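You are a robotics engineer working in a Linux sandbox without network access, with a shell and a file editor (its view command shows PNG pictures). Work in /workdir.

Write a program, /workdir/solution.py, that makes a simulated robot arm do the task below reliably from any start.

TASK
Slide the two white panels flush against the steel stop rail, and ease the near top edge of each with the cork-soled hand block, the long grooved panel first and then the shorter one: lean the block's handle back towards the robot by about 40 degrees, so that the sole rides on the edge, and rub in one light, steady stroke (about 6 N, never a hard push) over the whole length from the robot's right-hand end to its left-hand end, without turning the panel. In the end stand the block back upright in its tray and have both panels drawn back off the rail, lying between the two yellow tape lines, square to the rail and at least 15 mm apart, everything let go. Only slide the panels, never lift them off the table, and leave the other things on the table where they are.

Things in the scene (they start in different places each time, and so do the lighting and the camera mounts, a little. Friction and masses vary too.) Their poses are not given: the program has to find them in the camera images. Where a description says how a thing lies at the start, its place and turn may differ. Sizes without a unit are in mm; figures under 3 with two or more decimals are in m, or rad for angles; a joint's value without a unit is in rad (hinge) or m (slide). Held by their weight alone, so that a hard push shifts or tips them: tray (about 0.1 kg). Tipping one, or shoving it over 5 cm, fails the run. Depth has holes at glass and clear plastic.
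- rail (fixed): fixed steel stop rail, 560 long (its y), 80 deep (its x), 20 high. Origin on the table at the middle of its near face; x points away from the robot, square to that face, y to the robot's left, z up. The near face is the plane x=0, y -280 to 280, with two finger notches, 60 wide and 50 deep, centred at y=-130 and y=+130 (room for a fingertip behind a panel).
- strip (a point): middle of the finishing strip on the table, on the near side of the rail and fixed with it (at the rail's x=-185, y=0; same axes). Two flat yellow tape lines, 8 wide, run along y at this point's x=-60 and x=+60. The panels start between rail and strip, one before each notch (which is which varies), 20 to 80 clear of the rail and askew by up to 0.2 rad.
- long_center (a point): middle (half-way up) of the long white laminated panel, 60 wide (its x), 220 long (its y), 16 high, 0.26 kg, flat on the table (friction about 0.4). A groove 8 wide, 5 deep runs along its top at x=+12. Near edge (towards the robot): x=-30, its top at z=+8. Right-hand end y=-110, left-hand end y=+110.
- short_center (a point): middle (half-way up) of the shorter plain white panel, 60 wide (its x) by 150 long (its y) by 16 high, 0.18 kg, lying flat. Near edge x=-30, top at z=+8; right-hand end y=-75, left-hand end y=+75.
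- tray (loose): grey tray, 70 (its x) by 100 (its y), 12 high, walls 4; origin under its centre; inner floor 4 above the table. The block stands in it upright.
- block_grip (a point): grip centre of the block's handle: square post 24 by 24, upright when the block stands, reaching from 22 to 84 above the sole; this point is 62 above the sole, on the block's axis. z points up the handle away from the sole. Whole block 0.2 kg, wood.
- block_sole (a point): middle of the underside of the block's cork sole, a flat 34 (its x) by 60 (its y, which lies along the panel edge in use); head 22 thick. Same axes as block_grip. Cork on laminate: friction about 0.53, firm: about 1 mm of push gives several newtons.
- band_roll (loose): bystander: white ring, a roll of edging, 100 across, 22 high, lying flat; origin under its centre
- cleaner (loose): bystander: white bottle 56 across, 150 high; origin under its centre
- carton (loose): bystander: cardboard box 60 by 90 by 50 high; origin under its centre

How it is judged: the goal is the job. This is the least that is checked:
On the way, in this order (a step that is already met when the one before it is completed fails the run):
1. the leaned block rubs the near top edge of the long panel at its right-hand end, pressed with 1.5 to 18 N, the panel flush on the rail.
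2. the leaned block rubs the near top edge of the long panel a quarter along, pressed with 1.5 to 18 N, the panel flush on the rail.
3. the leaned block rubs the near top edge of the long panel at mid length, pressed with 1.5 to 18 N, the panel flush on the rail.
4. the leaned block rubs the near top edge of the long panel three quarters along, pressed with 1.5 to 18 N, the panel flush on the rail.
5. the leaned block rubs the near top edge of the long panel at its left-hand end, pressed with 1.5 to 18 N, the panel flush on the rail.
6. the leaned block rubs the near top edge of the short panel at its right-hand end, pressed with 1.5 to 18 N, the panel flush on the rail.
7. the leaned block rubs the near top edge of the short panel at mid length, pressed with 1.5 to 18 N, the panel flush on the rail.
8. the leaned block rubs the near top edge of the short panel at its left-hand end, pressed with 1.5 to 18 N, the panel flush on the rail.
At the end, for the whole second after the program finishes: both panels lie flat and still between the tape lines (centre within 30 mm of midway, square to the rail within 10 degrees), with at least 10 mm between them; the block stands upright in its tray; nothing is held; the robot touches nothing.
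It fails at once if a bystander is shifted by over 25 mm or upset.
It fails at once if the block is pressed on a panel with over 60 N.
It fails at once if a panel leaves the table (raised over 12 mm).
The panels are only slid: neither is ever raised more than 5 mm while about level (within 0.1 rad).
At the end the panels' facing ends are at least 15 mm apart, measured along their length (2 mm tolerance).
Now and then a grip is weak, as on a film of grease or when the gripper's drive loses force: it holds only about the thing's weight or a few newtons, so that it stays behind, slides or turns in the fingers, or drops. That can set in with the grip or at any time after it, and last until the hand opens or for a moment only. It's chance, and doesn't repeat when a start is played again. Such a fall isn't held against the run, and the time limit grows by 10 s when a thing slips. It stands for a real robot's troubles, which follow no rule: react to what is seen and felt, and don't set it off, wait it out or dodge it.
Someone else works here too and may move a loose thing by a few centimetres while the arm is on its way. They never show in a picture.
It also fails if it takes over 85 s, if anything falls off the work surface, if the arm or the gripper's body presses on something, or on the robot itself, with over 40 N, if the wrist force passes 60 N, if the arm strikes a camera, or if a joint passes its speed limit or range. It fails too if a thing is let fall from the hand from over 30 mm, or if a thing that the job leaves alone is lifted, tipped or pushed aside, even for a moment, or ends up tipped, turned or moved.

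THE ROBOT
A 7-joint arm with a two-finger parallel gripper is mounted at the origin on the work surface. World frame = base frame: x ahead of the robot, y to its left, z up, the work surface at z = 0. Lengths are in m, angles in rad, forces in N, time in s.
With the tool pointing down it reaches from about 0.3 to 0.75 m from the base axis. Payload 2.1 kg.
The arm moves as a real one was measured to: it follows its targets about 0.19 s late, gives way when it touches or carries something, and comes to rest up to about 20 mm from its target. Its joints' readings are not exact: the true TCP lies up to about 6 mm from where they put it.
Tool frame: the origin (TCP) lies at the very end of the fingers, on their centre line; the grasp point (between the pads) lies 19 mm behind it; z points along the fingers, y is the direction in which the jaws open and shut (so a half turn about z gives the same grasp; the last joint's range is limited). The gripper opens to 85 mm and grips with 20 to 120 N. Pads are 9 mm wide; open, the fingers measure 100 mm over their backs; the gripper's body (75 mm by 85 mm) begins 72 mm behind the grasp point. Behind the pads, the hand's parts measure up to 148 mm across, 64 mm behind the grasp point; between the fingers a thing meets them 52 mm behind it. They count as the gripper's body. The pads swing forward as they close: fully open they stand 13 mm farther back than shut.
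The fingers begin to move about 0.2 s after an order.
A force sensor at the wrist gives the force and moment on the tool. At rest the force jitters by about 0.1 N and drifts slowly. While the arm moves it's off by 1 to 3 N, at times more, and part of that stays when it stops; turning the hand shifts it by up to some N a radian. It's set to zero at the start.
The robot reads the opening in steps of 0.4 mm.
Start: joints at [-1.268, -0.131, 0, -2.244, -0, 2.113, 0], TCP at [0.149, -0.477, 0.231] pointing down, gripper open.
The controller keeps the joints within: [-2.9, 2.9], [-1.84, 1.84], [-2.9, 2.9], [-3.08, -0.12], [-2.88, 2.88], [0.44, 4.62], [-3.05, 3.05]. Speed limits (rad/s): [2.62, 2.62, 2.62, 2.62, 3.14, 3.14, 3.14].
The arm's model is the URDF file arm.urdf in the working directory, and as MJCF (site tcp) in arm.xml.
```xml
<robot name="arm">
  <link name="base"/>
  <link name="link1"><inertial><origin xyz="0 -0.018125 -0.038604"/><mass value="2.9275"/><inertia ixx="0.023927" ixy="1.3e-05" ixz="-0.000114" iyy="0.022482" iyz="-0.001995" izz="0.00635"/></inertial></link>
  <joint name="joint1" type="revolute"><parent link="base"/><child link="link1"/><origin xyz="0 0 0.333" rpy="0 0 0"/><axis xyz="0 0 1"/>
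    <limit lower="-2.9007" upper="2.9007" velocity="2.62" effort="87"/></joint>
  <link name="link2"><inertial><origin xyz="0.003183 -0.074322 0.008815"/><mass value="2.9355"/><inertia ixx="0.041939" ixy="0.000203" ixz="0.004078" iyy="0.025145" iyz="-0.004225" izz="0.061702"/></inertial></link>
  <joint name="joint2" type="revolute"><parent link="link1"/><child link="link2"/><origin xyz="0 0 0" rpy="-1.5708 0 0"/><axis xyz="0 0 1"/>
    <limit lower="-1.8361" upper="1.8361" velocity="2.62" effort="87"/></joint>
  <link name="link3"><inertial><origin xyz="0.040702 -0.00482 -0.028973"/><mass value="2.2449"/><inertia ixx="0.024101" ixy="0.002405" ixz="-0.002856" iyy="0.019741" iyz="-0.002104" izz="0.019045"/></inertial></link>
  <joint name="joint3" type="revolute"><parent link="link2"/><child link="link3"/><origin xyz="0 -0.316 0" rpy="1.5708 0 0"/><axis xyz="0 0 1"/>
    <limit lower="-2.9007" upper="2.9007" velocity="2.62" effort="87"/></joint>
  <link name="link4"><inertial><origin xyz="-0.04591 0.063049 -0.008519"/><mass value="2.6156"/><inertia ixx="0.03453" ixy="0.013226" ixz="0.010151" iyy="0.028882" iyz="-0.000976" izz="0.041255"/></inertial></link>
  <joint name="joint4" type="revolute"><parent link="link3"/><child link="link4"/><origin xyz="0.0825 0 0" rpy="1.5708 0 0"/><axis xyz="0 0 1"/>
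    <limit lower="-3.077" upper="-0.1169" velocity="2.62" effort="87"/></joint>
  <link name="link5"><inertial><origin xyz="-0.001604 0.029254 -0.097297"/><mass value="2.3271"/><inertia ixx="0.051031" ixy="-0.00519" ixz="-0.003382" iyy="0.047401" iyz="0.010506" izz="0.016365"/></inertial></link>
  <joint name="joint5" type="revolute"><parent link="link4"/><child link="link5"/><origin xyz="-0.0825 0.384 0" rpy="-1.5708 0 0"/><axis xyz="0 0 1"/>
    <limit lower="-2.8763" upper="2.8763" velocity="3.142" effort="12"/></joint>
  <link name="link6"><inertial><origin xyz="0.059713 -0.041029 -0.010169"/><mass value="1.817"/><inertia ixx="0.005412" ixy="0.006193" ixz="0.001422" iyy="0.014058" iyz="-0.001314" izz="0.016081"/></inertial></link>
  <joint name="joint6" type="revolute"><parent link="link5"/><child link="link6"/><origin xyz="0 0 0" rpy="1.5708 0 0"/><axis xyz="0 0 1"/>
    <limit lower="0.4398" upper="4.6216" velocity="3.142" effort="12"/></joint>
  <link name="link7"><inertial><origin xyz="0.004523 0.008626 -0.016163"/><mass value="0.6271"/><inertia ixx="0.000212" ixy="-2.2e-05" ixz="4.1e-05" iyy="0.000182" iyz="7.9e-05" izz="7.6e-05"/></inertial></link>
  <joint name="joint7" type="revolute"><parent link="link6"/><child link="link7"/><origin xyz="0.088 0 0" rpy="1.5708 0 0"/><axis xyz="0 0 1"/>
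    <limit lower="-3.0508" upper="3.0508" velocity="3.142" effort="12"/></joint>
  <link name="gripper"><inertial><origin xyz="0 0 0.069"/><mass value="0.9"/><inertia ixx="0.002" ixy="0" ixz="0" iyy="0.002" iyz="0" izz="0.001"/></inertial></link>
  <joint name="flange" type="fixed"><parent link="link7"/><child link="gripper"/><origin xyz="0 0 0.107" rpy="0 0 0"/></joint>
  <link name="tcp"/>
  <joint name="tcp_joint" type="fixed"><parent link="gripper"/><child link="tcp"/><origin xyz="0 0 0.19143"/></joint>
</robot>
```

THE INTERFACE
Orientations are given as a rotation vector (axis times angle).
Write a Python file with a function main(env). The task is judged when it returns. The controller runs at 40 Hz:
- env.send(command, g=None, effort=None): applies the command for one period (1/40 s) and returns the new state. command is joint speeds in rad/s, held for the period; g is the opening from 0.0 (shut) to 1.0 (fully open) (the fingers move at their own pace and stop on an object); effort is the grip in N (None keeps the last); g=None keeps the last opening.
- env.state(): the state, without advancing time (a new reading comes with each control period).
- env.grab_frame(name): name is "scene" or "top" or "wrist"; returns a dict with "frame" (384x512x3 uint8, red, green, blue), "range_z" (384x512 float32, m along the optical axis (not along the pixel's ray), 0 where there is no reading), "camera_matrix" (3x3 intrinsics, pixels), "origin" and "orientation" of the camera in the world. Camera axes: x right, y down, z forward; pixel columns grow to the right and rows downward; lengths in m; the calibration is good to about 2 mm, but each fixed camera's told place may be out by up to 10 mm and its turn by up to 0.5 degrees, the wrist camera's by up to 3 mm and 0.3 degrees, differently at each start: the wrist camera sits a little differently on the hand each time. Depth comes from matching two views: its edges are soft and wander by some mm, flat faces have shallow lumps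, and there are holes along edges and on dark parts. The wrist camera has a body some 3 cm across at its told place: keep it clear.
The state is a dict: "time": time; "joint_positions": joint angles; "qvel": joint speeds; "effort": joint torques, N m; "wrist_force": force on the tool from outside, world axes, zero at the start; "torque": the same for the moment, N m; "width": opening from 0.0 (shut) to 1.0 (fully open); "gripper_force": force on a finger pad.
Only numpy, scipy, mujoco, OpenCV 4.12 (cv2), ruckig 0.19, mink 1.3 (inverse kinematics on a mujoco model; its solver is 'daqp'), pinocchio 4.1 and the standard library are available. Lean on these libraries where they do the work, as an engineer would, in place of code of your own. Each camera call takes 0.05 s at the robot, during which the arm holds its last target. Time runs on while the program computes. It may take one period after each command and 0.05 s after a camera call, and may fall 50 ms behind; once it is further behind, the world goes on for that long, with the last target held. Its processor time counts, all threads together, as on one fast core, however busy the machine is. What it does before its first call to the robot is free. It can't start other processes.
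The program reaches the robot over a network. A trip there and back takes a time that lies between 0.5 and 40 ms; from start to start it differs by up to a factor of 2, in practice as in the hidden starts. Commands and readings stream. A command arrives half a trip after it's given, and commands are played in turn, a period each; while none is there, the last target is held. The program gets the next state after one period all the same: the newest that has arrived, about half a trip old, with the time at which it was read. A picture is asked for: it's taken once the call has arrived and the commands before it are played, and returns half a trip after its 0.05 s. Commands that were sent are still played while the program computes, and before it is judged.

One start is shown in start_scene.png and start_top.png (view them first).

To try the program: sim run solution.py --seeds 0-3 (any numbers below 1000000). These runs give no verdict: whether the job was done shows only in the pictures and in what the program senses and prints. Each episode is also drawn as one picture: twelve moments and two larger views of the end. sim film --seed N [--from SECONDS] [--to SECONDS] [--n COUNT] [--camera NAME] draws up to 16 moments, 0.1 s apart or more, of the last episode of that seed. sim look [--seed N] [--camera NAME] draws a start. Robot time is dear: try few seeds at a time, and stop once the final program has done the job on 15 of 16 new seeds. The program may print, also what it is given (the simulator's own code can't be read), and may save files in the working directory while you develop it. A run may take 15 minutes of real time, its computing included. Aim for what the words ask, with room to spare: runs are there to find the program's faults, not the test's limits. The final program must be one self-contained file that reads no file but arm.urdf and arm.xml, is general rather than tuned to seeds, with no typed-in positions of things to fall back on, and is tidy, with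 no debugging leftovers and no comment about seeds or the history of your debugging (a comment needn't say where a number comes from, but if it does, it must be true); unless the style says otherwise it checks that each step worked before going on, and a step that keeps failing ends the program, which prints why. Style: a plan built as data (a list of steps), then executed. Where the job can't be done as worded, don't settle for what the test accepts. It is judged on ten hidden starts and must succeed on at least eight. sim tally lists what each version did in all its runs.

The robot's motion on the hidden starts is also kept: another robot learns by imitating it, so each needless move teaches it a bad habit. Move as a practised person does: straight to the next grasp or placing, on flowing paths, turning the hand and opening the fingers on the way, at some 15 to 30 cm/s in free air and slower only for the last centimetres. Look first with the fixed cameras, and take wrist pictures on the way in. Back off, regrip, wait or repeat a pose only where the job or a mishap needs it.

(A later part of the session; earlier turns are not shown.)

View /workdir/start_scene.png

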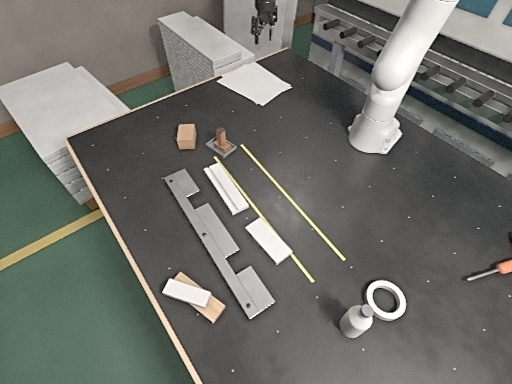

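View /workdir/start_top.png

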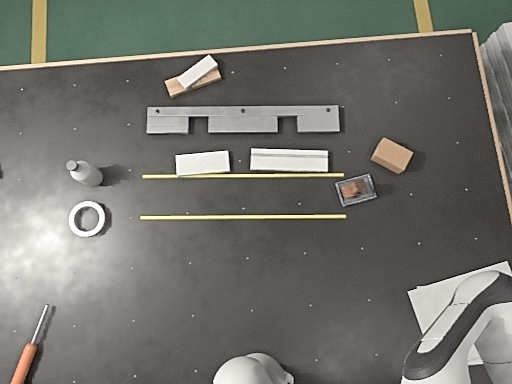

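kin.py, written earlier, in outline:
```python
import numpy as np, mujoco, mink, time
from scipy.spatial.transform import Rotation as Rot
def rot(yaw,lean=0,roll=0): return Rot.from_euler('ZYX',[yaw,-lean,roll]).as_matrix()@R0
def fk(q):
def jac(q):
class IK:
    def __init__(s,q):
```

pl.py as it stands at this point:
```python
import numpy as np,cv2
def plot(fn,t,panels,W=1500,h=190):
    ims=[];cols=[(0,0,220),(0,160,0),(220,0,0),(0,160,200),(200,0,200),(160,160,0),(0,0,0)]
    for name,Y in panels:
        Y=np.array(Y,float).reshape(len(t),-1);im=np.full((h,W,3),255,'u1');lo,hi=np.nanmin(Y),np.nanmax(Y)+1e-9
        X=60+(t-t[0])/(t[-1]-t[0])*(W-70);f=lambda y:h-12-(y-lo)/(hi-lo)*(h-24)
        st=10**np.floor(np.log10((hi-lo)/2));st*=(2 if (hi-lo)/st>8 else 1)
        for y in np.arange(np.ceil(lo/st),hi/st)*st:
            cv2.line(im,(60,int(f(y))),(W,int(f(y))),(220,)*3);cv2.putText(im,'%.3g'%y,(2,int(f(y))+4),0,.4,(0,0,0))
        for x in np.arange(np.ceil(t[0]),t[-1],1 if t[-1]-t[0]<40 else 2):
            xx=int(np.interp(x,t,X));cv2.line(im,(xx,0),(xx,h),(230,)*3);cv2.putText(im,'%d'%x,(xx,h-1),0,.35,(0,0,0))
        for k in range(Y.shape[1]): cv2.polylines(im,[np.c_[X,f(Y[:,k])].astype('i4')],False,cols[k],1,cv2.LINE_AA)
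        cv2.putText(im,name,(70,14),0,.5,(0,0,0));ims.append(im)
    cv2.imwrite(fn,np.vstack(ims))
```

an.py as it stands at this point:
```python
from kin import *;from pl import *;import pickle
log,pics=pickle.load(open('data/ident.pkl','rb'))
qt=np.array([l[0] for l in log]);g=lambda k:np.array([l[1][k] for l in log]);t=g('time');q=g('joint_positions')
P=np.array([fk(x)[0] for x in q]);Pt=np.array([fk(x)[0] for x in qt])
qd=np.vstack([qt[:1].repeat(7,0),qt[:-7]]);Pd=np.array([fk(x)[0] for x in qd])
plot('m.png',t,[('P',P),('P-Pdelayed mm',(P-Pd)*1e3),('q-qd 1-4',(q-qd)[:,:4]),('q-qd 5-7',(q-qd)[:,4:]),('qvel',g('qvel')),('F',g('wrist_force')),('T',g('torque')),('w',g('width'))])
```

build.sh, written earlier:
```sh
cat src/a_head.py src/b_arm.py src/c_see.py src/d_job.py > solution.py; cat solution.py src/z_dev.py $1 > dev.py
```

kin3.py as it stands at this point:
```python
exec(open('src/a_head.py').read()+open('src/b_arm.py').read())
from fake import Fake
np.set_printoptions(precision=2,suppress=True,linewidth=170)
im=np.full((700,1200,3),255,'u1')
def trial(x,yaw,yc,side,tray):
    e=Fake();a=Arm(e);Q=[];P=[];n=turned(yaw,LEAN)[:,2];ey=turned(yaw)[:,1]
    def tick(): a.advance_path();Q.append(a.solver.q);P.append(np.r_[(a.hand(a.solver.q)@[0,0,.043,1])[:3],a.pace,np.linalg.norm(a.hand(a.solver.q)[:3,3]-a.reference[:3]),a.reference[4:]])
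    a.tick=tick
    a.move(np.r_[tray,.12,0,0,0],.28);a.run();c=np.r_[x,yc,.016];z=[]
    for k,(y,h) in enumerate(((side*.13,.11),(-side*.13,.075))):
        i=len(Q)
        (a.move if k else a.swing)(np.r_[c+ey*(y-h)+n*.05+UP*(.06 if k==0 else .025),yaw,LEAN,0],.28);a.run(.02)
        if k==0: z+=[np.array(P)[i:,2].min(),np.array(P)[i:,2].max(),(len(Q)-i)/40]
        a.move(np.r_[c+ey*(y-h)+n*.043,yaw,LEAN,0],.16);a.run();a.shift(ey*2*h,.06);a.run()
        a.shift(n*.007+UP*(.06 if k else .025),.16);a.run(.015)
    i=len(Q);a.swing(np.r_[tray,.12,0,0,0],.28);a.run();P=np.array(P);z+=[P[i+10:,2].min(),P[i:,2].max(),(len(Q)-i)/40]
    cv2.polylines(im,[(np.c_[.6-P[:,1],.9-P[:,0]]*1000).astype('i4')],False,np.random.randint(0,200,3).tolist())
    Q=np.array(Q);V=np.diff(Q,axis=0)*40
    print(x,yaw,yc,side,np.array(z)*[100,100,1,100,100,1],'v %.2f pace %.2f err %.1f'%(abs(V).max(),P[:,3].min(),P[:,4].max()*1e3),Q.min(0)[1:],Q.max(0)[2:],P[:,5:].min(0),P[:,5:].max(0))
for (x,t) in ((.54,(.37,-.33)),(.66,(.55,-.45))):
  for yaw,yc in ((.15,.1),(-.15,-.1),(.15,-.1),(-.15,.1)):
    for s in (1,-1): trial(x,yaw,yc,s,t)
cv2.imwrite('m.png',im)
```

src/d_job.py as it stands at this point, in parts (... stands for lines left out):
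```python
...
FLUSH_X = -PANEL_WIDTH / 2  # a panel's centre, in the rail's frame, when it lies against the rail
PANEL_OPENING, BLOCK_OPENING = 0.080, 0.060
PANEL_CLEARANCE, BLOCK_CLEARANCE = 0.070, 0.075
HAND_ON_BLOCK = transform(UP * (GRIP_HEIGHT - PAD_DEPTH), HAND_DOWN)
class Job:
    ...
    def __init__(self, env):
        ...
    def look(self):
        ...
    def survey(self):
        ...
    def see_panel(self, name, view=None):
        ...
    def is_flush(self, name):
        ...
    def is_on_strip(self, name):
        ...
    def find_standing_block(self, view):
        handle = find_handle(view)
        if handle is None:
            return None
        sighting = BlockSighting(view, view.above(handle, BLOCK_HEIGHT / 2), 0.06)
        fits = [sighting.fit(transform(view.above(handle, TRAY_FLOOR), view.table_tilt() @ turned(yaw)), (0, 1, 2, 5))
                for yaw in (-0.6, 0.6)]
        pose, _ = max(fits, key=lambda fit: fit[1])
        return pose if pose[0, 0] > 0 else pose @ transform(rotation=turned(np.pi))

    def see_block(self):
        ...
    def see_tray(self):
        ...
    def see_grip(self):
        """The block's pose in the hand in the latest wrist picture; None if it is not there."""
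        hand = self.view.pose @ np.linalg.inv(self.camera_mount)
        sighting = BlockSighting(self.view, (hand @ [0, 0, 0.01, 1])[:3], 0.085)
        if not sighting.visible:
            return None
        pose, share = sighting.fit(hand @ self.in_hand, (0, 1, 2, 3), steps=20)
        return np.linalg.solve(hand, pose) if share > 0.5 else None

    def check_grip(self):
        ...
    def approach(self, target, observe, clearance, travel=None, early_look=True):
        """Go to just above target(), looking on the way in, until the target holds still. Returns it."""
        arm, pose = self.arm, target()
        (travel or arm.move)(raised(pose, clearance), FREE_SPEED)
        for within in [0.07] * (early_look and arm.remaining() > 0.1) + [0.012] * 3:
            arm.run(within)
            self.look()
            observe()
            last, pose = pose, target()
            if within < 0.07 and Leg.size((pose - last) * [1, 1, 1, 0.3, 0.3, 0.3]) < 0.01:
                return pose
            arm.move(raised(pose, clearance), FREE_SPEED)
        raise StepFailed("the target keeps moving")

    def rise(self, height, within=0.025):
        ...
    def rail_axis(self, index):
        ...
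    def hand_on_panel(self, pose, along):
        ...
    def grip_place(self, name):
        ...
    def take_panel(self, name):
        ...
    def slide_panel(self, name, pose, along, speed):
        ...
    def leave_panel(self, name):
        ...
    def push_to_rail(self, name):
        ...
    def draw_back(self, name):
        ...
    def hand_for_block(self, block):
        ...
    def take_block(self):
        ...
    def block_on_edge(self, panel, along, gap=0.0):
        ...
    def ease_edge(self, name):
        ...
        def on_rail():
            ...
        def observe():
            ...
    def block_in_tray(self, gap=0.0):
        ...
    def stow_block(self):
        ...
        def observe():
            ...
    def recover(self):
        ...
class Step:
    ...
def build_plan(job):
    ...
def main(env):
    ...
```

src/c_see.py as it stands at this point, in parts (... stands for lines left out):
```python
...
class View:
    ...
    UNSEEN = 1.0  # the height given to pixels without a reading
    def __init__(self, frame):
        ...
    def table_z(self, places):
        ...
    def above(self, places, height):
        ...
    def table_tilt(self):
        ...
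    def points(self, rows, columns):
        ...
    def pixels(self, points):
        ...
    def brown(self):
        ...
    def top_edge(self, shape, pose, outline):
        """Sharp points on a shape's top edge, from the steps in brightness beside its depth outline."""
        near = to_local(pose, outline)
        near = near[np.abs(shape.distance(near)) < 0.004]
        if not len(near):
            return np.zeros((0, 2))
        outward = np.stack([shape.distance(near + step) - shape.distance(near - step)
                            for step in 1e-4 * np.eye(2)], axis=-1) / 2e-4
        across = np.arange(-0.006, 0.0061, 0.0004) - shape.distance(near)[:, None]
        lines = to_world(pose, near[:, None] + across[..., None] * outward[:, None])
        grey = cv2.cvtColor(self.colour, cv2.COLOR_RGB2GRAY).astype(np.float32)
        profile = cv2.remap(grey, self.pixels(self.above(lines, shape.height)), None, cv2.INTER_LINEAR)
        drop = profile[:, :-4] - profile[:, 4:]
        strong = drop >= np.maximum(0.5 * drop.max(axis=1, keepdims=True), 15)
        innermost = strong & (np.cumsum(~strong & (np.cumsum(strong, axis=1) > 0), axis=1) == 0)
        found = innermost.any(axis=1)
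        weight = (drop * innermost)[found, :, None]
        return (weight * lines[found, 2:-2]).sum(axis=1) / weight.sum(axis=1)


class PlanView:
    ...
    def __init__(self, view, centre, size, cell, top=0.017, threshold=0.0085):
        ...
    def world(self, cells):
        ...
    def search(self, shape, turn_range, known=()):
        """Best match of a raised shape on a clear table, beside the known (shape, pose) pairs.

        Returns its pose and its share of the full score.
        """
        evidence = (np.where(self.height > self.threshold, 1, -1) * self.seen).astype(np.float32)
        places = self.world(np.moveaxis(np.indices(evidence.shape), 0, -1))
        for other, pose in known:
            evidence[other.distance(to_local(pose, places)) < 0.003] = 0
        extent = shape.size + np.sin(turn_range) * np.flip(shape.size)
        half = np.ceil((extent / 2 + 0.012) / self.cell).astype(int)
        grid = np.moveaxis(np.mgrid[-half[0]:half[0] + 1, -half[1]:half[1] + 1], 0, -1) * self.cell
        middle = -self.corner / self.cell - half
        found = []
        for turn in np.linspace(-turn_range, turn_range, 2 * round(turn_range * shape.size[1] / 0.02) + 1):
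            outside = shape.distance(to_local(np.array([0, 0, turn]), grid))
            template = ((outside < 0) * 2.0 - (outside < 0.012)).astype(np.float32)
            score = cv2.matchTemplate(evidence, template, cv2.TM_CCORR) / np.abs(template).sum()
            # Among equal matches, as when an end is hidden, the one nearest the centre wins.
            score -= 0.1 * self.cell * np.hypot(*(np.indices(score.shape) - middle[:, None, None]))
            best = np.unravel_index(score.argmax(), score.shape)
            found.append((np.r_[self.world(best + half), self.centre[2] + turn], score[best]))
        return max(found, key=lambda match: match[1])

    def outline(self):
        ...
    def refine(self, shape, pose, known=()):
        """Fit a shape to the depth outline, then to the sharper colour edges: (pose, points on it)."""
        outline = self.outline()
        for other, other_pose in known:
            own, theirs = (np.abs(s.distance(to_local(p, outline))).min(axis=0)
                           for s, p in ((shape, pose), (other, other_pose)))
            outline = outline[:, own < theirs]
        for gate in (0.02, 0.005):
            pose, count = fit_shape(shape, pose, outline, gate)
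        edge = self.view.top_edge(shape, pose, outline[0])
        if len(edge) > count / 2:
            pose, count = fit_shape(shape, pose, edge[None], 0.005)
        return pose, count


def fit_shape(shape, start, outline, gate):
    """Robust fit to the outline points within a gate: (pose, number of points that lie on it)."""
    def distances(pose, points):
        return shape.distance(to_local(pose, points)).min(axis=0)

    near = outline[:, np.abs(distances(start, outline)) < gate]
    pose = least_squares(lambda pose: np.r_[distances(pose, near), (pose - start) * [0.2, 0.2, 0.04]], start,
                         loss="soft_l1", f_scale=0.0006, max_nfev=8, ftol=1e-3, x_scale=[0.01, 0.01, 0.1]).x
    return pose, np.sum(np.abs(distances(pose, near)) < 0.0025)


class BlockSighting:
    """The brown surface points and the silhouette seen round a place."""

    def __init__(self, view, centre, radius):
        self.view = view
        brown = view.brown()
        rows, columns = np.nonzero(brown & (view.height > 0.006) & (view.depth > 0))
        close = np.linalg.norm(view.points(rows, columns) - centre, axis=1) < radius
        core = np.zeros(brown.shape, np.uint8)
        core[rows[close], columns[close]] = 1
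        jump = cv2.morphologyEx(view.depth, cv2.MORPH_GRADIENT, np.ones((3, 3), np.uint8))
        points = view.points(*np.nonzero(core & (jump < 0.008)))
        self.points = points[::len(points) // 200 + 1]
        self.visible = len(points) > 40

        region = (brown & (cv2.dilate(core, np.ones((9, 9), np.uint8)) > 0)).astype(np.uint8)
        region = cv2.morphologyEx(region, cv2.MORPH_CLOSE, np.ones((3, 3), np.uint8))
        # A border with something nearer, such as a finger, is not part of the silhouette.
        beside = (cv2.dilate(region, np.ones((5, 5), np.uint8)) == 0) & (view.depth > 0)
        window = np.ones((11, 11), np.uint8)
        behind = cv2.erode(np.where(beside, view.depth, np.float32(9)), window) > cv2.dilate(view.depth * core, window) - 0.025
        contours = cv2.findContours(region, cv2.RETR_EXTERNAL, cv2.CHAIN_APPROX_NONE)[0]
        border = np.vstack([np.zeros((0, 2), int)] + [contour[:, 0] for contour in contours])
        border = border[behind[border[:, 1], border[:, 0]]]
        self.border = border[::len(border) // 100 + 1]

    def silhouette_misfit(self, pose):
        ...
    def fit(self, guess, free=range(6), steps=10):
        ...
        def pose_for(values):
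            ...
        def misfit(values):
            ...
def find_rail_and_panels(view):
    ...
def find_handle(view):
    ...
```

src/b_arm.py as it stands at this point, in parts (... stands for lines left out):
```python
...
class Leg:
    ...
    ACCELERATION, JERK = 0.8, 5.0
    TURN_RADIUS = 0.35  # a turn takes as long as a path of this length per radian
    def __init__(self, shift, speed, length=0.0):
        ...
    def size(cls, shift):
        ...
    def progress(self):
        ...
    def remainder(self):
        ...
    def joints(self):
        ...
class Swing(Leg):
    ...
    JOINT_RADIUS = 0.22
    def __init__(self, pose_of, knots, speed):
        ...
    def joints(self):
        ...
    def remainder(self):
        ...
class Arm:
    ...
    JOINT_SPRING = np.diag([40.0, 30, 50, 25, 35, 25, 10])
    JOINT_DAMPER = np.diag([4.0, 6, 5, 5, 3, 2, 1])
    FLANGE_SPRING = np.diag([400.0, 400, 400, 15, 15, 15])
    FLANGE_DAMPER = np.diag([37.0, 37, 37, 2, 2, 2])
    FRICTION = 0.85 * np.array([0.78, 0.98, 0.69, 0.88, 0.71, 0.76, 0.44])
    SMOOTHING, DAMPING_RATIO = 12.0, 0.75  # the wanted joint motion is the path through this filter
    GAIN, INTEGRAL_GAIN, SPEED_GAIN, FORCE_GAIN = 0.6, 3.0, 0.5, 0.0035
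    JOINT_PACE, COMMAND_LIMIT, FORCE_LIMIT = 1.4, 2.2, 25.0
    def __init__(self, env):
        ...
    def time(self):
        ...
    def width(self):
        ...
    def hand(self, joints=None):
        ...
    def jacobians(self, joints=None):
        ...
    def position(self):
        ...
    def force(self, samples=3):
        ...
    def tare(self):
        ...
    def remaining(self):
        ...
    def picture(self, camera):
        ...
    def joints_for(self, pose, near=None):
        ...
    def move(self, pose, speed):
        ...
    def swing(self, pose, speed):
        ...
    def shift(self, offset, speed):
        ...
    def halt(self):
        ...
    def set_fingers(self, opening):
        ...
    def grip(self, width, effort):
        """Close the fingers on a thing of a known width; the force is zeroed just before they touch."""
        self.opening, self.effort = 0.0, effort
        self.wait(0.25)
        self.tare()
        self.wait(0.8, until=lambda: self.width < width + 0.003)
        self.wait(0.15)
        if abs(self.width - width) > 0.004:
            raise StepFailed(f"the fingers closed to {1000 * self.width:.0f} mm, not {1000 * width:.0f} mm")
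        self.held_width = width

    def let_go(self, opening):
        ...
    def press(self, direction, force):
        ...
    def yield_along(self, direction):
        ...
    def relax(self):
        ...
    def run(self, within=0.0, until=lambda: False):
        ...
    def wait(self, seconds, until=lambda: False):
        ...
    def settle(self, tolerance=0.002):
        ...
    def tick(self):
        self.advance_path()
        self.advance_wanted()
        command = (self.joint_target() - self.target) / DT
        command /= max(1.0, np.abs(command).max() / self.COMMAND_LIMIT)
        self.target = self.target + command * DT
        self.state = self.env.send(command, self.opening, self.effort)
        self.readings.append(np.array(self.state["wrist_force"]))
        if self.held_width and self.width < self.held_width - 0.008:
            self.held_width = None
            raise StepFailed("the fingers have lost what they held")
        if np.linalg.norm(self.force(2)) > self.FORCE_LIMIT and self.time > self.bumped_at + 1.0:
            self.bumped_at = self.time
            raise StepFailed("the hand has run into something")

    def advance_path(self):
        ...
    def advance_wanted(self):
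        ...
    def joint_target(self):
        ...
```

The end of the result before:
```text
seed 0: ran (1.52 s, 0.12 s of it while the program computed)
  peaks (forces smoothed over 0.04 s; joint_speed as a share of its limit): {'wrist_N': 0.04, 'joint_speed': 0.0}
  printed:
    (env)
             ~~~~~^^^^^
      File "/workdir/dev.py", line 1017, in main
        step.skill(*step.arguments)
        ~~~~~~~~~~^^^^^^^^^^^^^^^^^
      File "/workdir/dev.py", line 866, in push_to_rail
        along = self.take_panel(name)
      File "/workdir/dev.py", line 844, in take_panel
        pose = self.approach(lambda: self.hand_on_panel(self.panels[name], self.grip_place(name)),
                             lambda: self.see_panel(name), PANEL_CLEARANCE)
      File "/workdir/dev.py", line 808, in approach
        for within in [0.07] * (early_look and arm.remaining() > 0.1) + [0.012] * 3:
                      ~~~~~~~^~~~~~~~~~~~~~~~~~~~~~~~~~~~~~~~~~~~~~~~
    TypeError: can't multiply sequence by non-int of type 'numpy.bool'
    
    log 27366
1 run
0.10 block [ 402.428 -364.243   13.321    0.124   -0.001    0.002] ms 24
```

```bash
cd /workdir; sed -i 's/for within in \[0.07\] \* (early_look and arm.remaining() > 0.1) + \[0.012\] \* 3:/for within in ([0.07] if early_look and arm.remaining() > 0.1 else []) + [0.012] * 3:/' src/d_job.py; sh build.sh; sim run dev.py --seeds 0; cat data/notes_27366*
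cat > an.py <<'E'
exec(open('src/a_head.py').read())
from kin import fk;from pl import *;import pickle,sys
log,pics=pickle.load(open(f'data/run_{sys.argv[1]}.pkl','rb'))
if len(sys.argv)>2: log=[l for l in log if float(sys.argv[2])<l[0]['time']<float(sys.argv[3])]
g=lambda k:np.array([l[0][k] for l in log]);t=g('time');q=g('joint_positions');c=lambda i:np.array([l[i] for l in log])
P=np.array([fk(x)[0] for x in q]);Pw=np.array([fk(x)[0] for x in c(4)]);F=g('wrist_force')-c(2)
Fn=[-(f@l[5][0]) if l[5] else 0 for f,l in zip(F,log)]
plot('m.png',t,[('P',P[:,:2]),('z',np.minimum(P[:,2],.15)*1e3),('speed',np.linalg.norm(np.gradient(P,t,axis=0),axis=1)),('err mm',(P-Pw)*1e3),('qvel',g('qvel')),('F',F),('Fn',Fn),('T',g('torque')),('w,gf',np.c_[g('width')*85,g('gripper_force')])],W=1800,h=170)
E
python an.py 27366
```

View /workdir/m.png

```text
seed 0: ran (19.68 s, 0.2 s of it while the program computed)
  peaks (forces smoothed over 0.04 s; joint_speed as a share of its limit): {'wrist_N': 9.12, 'joint_speed': 0.51}
  printed:
      6.4 s  done: slide the long panel to the rail
     11.6 s  done: slide the short panel to the rail
     16.0 s  done: take the block
    ~~~^^^^^
      File "/workdir/dev.py", line 1017, in main
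        step.skill(*step.arguments)
        ~~~~~~~~~~^^^^^^^^^^^^^^^^^
      File "/workdir/dev.py", line 932, in ease_edge
        start = self.approach(lambda: self.hand_for_block(self.block_on_edge(on_rail(), -end, 0.009)), observe,
                              0.025 if leaned else 0.05, arm.move if leaned else arm.swing, early_look=False)
      File "/workdir/dev.py", line 811, in approach
        observe()
        ~~~~~~~^^
      File "/workdir/dev.py", line 929, in observe
        self.check_grip()
        ~~~~~~~~~~~~~~~^^
      File "/workdir/dev.py", line 797, in check_grip
        raise StepFailed("the block is not in the hand")
    program.StepFailed: the block is not in the hand
    
    log 27366
seed 0 drawn, picture: /workdir/pics/film_11_0.png
1 run
0.10 block [ 402.428 -364.243   13.321    0.124   -0.001    0.002] ms 19
2.21 panel long [-0.0887 -0.1171  0.0887] rail [ 0.6579 -0.059  -0.1219] plane [-0.0117  0.0001  0.0049] ms 27
2.51 panel long [-0.0886 -0.1174  0.0978] rail [ 0.6586 -0.0592 -0.1275] plane [-0.0123 -0.0016  0.0054] ms 23
6.41 panel long [-0.0302 -0.1319  0.0003] rail [ 0.6594 -0.0588 -0.1291] plane [-0.0122 -0.0036  0.0064] ms 26
7.46 panel short [-0.0791  0.1416 -0.1958] rail [ 0.6579 -0.06   -0.1265] plane [-0.0116 -0.0043  0.0064] ms 19
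7.77 panel short [-0.0787  0.142  -0.193 ] rail [ 0.6575 -0.0603 -0.1263] plane [-0.011  -0.005   0.0063] ms 22
11.64 panel short [-0.0301  0.1308  0.0013] rail [ 0.6588 -0.0602 -0.1249] plane [-0.0101 -0.0066  0.0066] ms 23
11.69 block [ 402.482 -363.871   13.165    0.095   -0.002    0.002] ms 15
13.82 block [ 393.649 -371.301    3.771    0.064   -0.012    0.002] ms 22
14.04 block [ 393.491 -371.131    3.459    0.061   -0.012    0.001] ms 19
14.39 tray [ 0.3924 -0.3659  0.2123] ms 12
16.02 grip [-0.04  -0.182  0.122 -0.    -0.    -0.005] ms 7
17.34 panel long [-0.0329 -0.1959 -0.0037] rail [ 0.661  -0.0565 -0.1255] plane [-0.0107  0.003   0.005 ] ms 24
17.34 grip [-1.184  0.216  0.264  0.    -0.     0.005] ms 11
17.89 panel long [-0.0326 -0.1622 -0.0024] rail [ 0.6603 -0.0559 -0.1223] plane [-0.01    0.0037  0.0043] ms 22
17.89 grip [-2.179  1.449 -0.077  0.    -0.     0.025] ms 8
18.29 panel long [-0.0316 -0.132  -0.0134] rail [ 0.6601 -0.0555 -0.1207] plane [-0.0103  0.004   0.0046] ms 23
18.29 grip None ms 8
```

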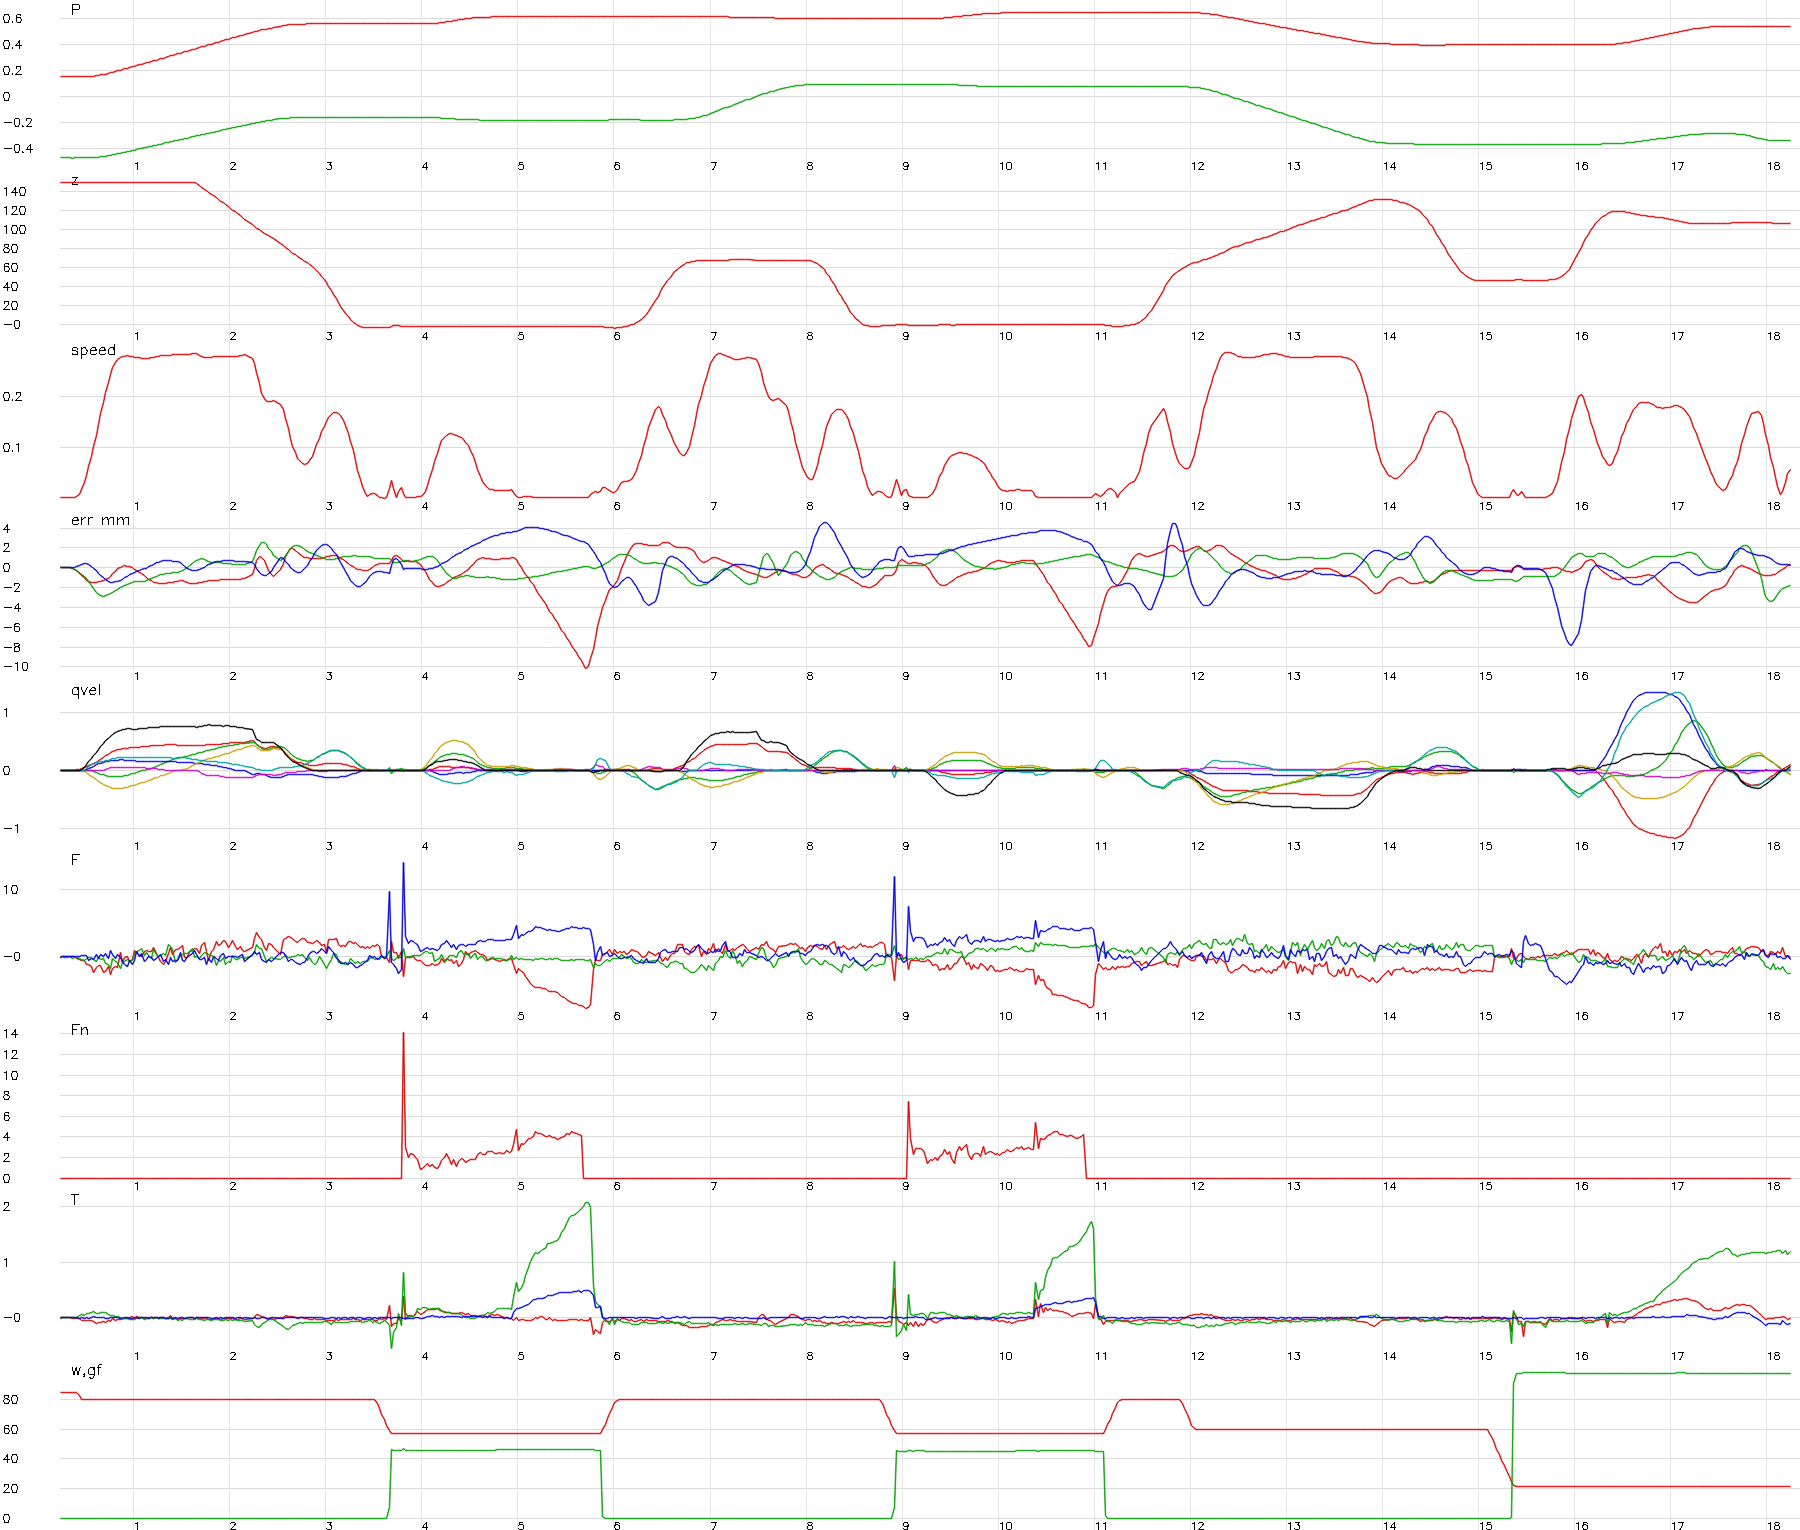

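```bash
cd /workdir; cat > pv.py <<'E'
exec(''.join(open('src/'+f).read() for f in ('a_head.py','c_see.py')))
import pickle,sys
log,pics=pickle.load(open(f'data/run_{sys.argv[1]}.pkl','rb'));ims=[]
for t in map(float,sys.argv[2:]):
    tt,c,f=min(pics,key=lambda p:abs(p[0]-t));v=View(f);h=cv2.applyColorMap(np.clip((v.height+.005)/.04*255,0,255).astype('u1'),cv2.COLORMAP_TURBO);h[v.depth==0]=0
    im=f['frame'][...,::-1].copy();cv2.putText(im,'%.2f'%tt,(5,20),0,.6,(0,255,0));h[v.brown()]//=2;ims.append(np.hstack([im,h]))
if len(ims)%2: ims.append(ims[0]*0)
cv2.imwrite('m.png',np.vstack([np.hstack(ims[i:i+2]) for i in range(0,len(ims),2)]))
E
python pv.py 27366 6.4 13.8 16.02 17.34 17.89 18.29
```

View /workdir/m.png

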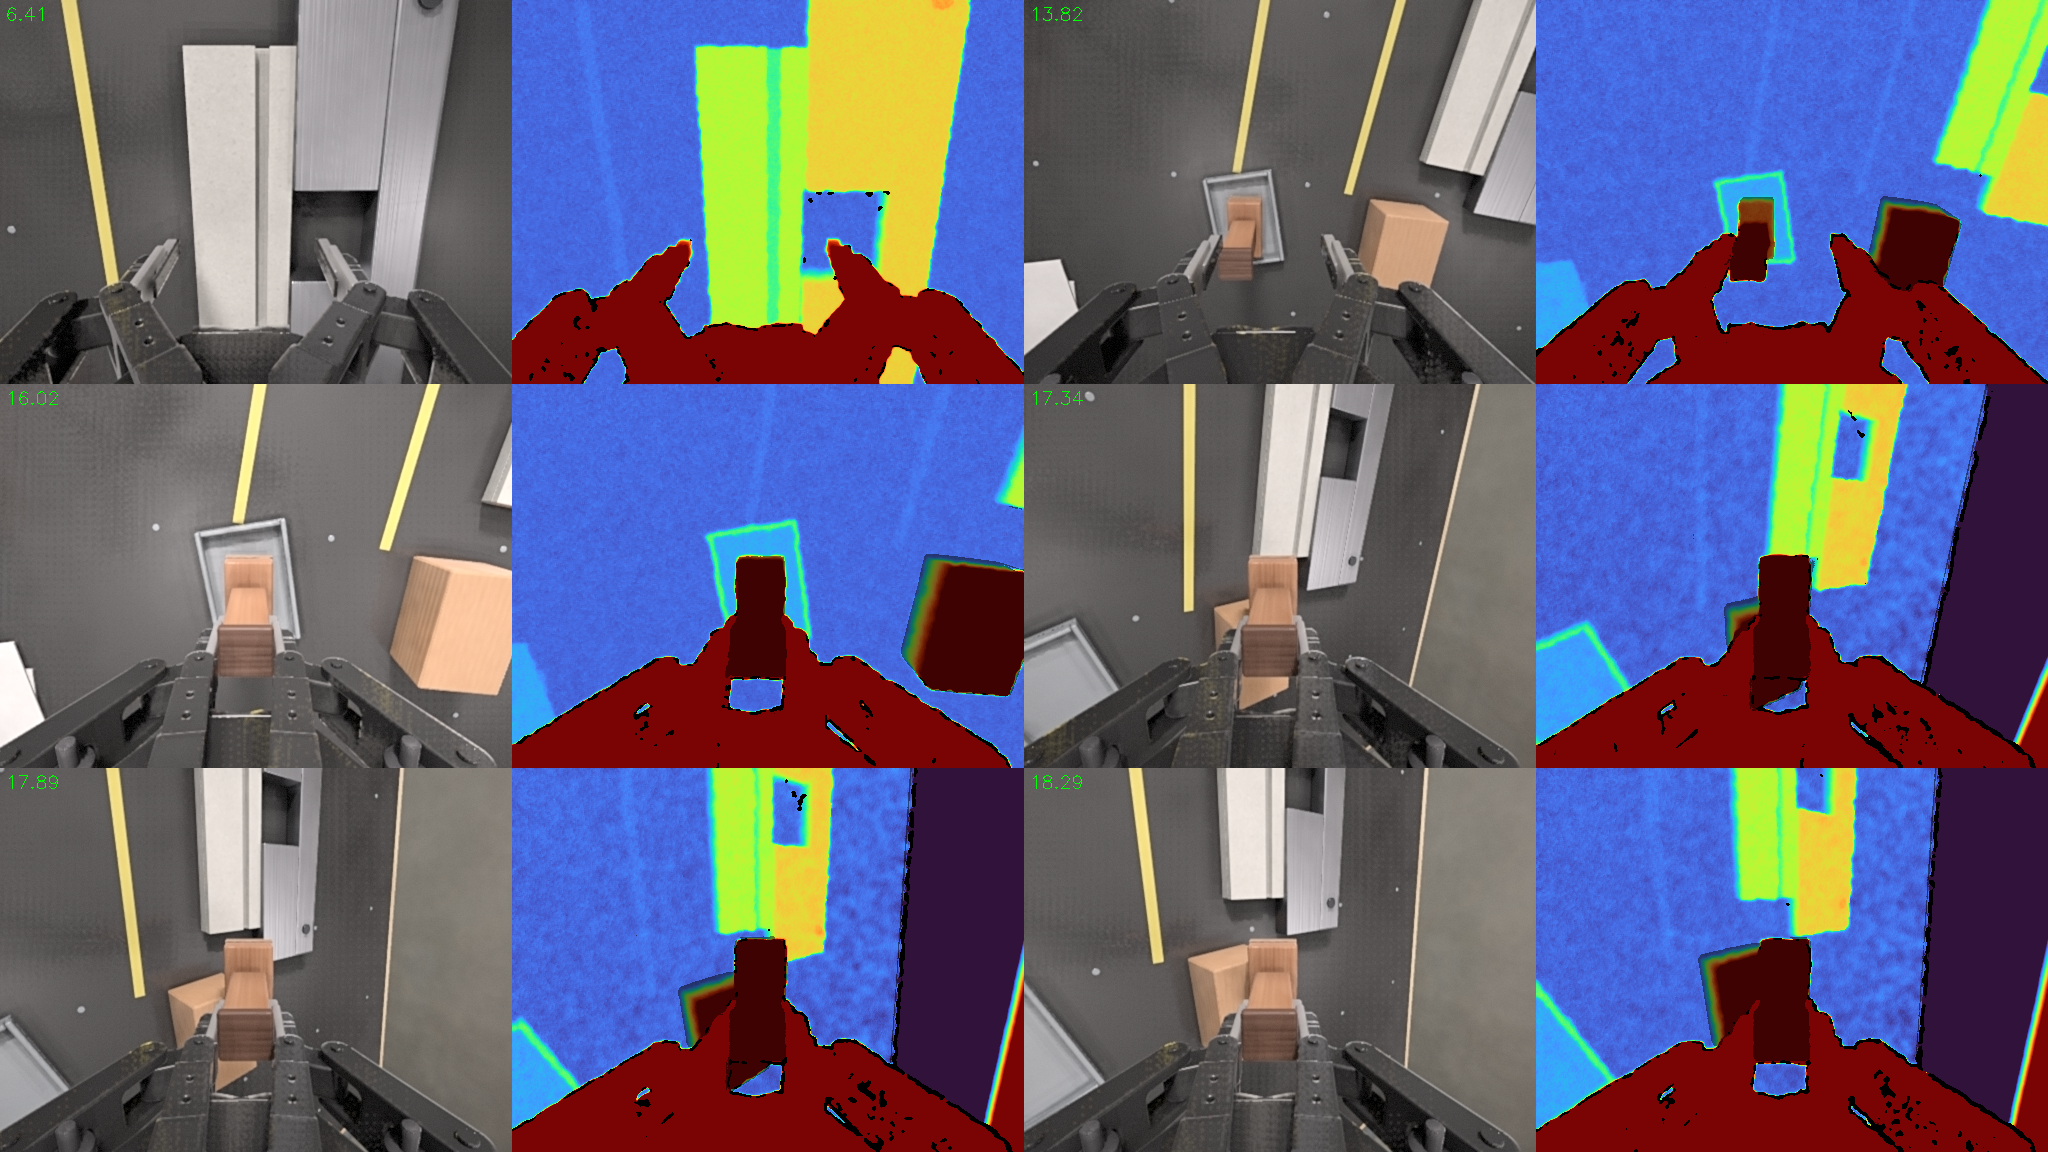

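```bash
cd /workdir; python - <<'E'
import re
def sub(f,a,b):
    s=open(f).read();assert a in s,a;open(f,'w').write(s.replace(a,b))
f='src/c_see.py'
sub(f,'''        near = to_local(pose, outline)
        near = near[np.abs(shape.distance(near)) < 0.004]
''','''        levels = to_local(pose, outline)
        near = levels[shape.distance(levels).argmin(axis=0), np.arange(levels.shape[1])]
        near = near[np.abs(shape.distance(near)) < 0.004]
''')
sub(f,"top_edge(shape, pose, outline[0])","top_edge(shape, pose, outline)")
sub(f,'''            # Among equal matches, as when an end is hidden, the one nearest the centre wins.
            score -= 0.1 * self.cell * np.hypot(*(np.indices(score.shape) - middle[:, None, None]))
''','''            # Among like matches, as when the ends are hidden, the one nearest the centre wins.
            away = self.cell * np.hypot(*(np.indices(score.shape) - middle[:, None, None]))
            score -= np.minimum(0.8 * away, 0.04) + 0.05 * away
''')
sub(f,'''    """The brown surface points and the silhouette seen round a place."""

    def __init__(self, view, centre, radius):''','''    """The brown surface points and the silhouette seen within a box, given by its pose and size."""

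    def __init__(self, view, box, size):''')
sub(f,"close = np.linalg.norm(view.points(rows, columns) - centre, axis=1) < radius","close = box_distance((view.points(rows, columns) - box[:3, 3]) @ box[:3, :3], size) < 0")
sub(f,"        border = border[behind[border[:, 1], border[:, 0]]]","        behind &= cv2.dilate((brown & (region == 0)).astype(np.uint8), np.ones((5, 5), np.uint8)) == 0\n        border = border[behind[border[:, 1], border[:, 0]]]")
sub(f,"# A border with something nearer, such as a finger, is not part of the silhouette.","# A border with something nearer, such as a finger, or with another brown thing is no silhouette.")
f='src/d_job.py'
sub(f,"BlockSighting(view, view.above(handle, BLOCK_HEIGHT / 2), 0.06)","BlockSighting(view, transform(view.above(handle, BLOCK_HEIGHT / 2)), (0.075, 0.085, 0.12))")
sub(f,"BlockSighting(self.view, (hand @ [0, 0, 0.01, 1])[:3], 0.085)","BlockSighting(self.view, hand, (0.14, 0.042, 0.14))")
f='src/b_arm.py'
sub(f,'''        self.opening, self.effort = 0.0, effort
        self.wait(0.25)
        self.tare()
        self.wait(0.8, until=lambda: self.width < width + 0.003)
        self.wait(0.15)
        if abs(self.width - width) > 0.004:
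            raise StepFailed(f"the fingers closed to {1000 * self.width:.0f} mm, not {1000 * width:.0f} mm")
        self.held_width = width
''','''        self.effort = effort
        opening = self.opening * FULL_OPENING
        while opening > width - 0.005:  # slowly at the end, or the swinging pads bounce the arm
            opening -= (0.12 if opening > width + 0.006 else 0.035) * DT
            self.set_fingers(opening)
            self.tick()
            if self.width > width + 0.003:
                self.tare()
        self.set_fingers(0.0)
        self.wait(0.3)
        if not -0.007 < self.width - width < 0.003:
            raise StepFailed(f"the fingers closed to {1000 * self.width:.0f} mm, not {1000 * width:.0f} mm")
        self.held_width = self.width
''')
sub(f,"self.held_width - 0.008","self.held_width - 0.006")
E
sh build.sh; sim run dev.py --seeds 0; cat data/notes_27366*;python an.py 27366
```

View /workdir/m.png

```text
seed 0: ran (25.44 s, 0.18 s of it while the program computed)
  peaks (forces smoothed over 0.04 s; joint_speed as a share of its limit): {'wrist_N': 9.18, 'joint_speed': 0.51}
  printed:
      6.7 s  done: slide the long panel to the rail
     12.1 s  done: slide the short panel to the rail
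     16.8 s  done: take the block
    .py", line 1048, in main
        try: _main(env)
             ~~~~~^^^^^
      File "/workdir/dev.py", line 1025, in main
        step.skill(*step.arguments)
        ~~~~~~~~~~^^^^^^^^^^^^^^^^^
      File "/workdir/dev.py", line 962, in ease_edge
        observe()
        ~~~~~~~^^
      File "/workdir/dev.py", line 936, in observe
        self.see_panel(name)
        ~~~~~~~~~~~~~~^^^^^^
      File "/workdir/dev.py", line 1037, in g
        t = _t.process_time(); r = f(self, *a, **k); after(self, r, a, _t.process_time() - t); return r
                                   ~^^^^^^^^^^^^^^^
      File "/workdir/dev.py", line 754, in see_panel
        raise StepFailed(f"the {name} panel is not to be seen")
    program.StepFailed: the long panel is not to be seen
    
    log 27366
seed 0 drawn, picture: /workdir/pics/film_12_0.png
1 run
0.10 block [ 402.428 -364.243   13.321    0.124   -0.001    0.002] ms 20
2.21 panel long [-0.0889 -0.1168  0.0888] rail [ 0.658  -0.0591 -0.1208] plane [-0.0117  0.0001  0.0049] ms 27
2.51 panel long [-0.0888 -0.1172  0.095 ] rail [ 0.6586 -0.0593 -0.1253] plane [-0.0123 -0.0016  0.0054] ms 26
6.68 panel long [-0.0304 -0.1313 -0.0021] rail [ 0.6593 -0.0592 -0.1261] plane [-0.0122 -0.0034  0.0064] ms 25
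7.73 panel short [-0.079   0.1418 -0.1965] rail [ 0.658 -0.06  -0.126] plane [-0.0117 -0.0041  0.0064] ms 19
8.04 panel short [-0.0789  0.1421 -0.1949] rail [ 0.6576 -0.0602 -0.1263] plane [-0.011  -0.0049  0.0063] ms 19
12.14 panel short [-0.0301  0.1302  0.0017] rail [ 0.6589 -0.06   -0.1252] plane [-0.0101 -0.0068  0.0067] ms 26
12.19 block [ 402.559 -364.812   12.362    0.093   -0.002    0.001] ms 23
14.32 block [ 393.724 -371.196    3.807    0.06    -0.012    0.002] ms 29
14.52 block [ 393.679 -371.172    3.58     0.058   -0.012    0.001] ms 20
14.87 tray [ 0.3924 -0.3659  0.2122] ms 9
16.77 grip [ 0.212 -0.461  0.042  0.    -0.    -0.008] ms 11
18.09 panel long [-0.0316 -0.1319 -0.0099] rail [ 0.6608 -0.0565 -0.1252] plane [-0.0105  0.0027  0.0048] ms 25
18.09 grip [-0.1   -0.162  0.022 -0.    -0.    -0.005] ms 12
```

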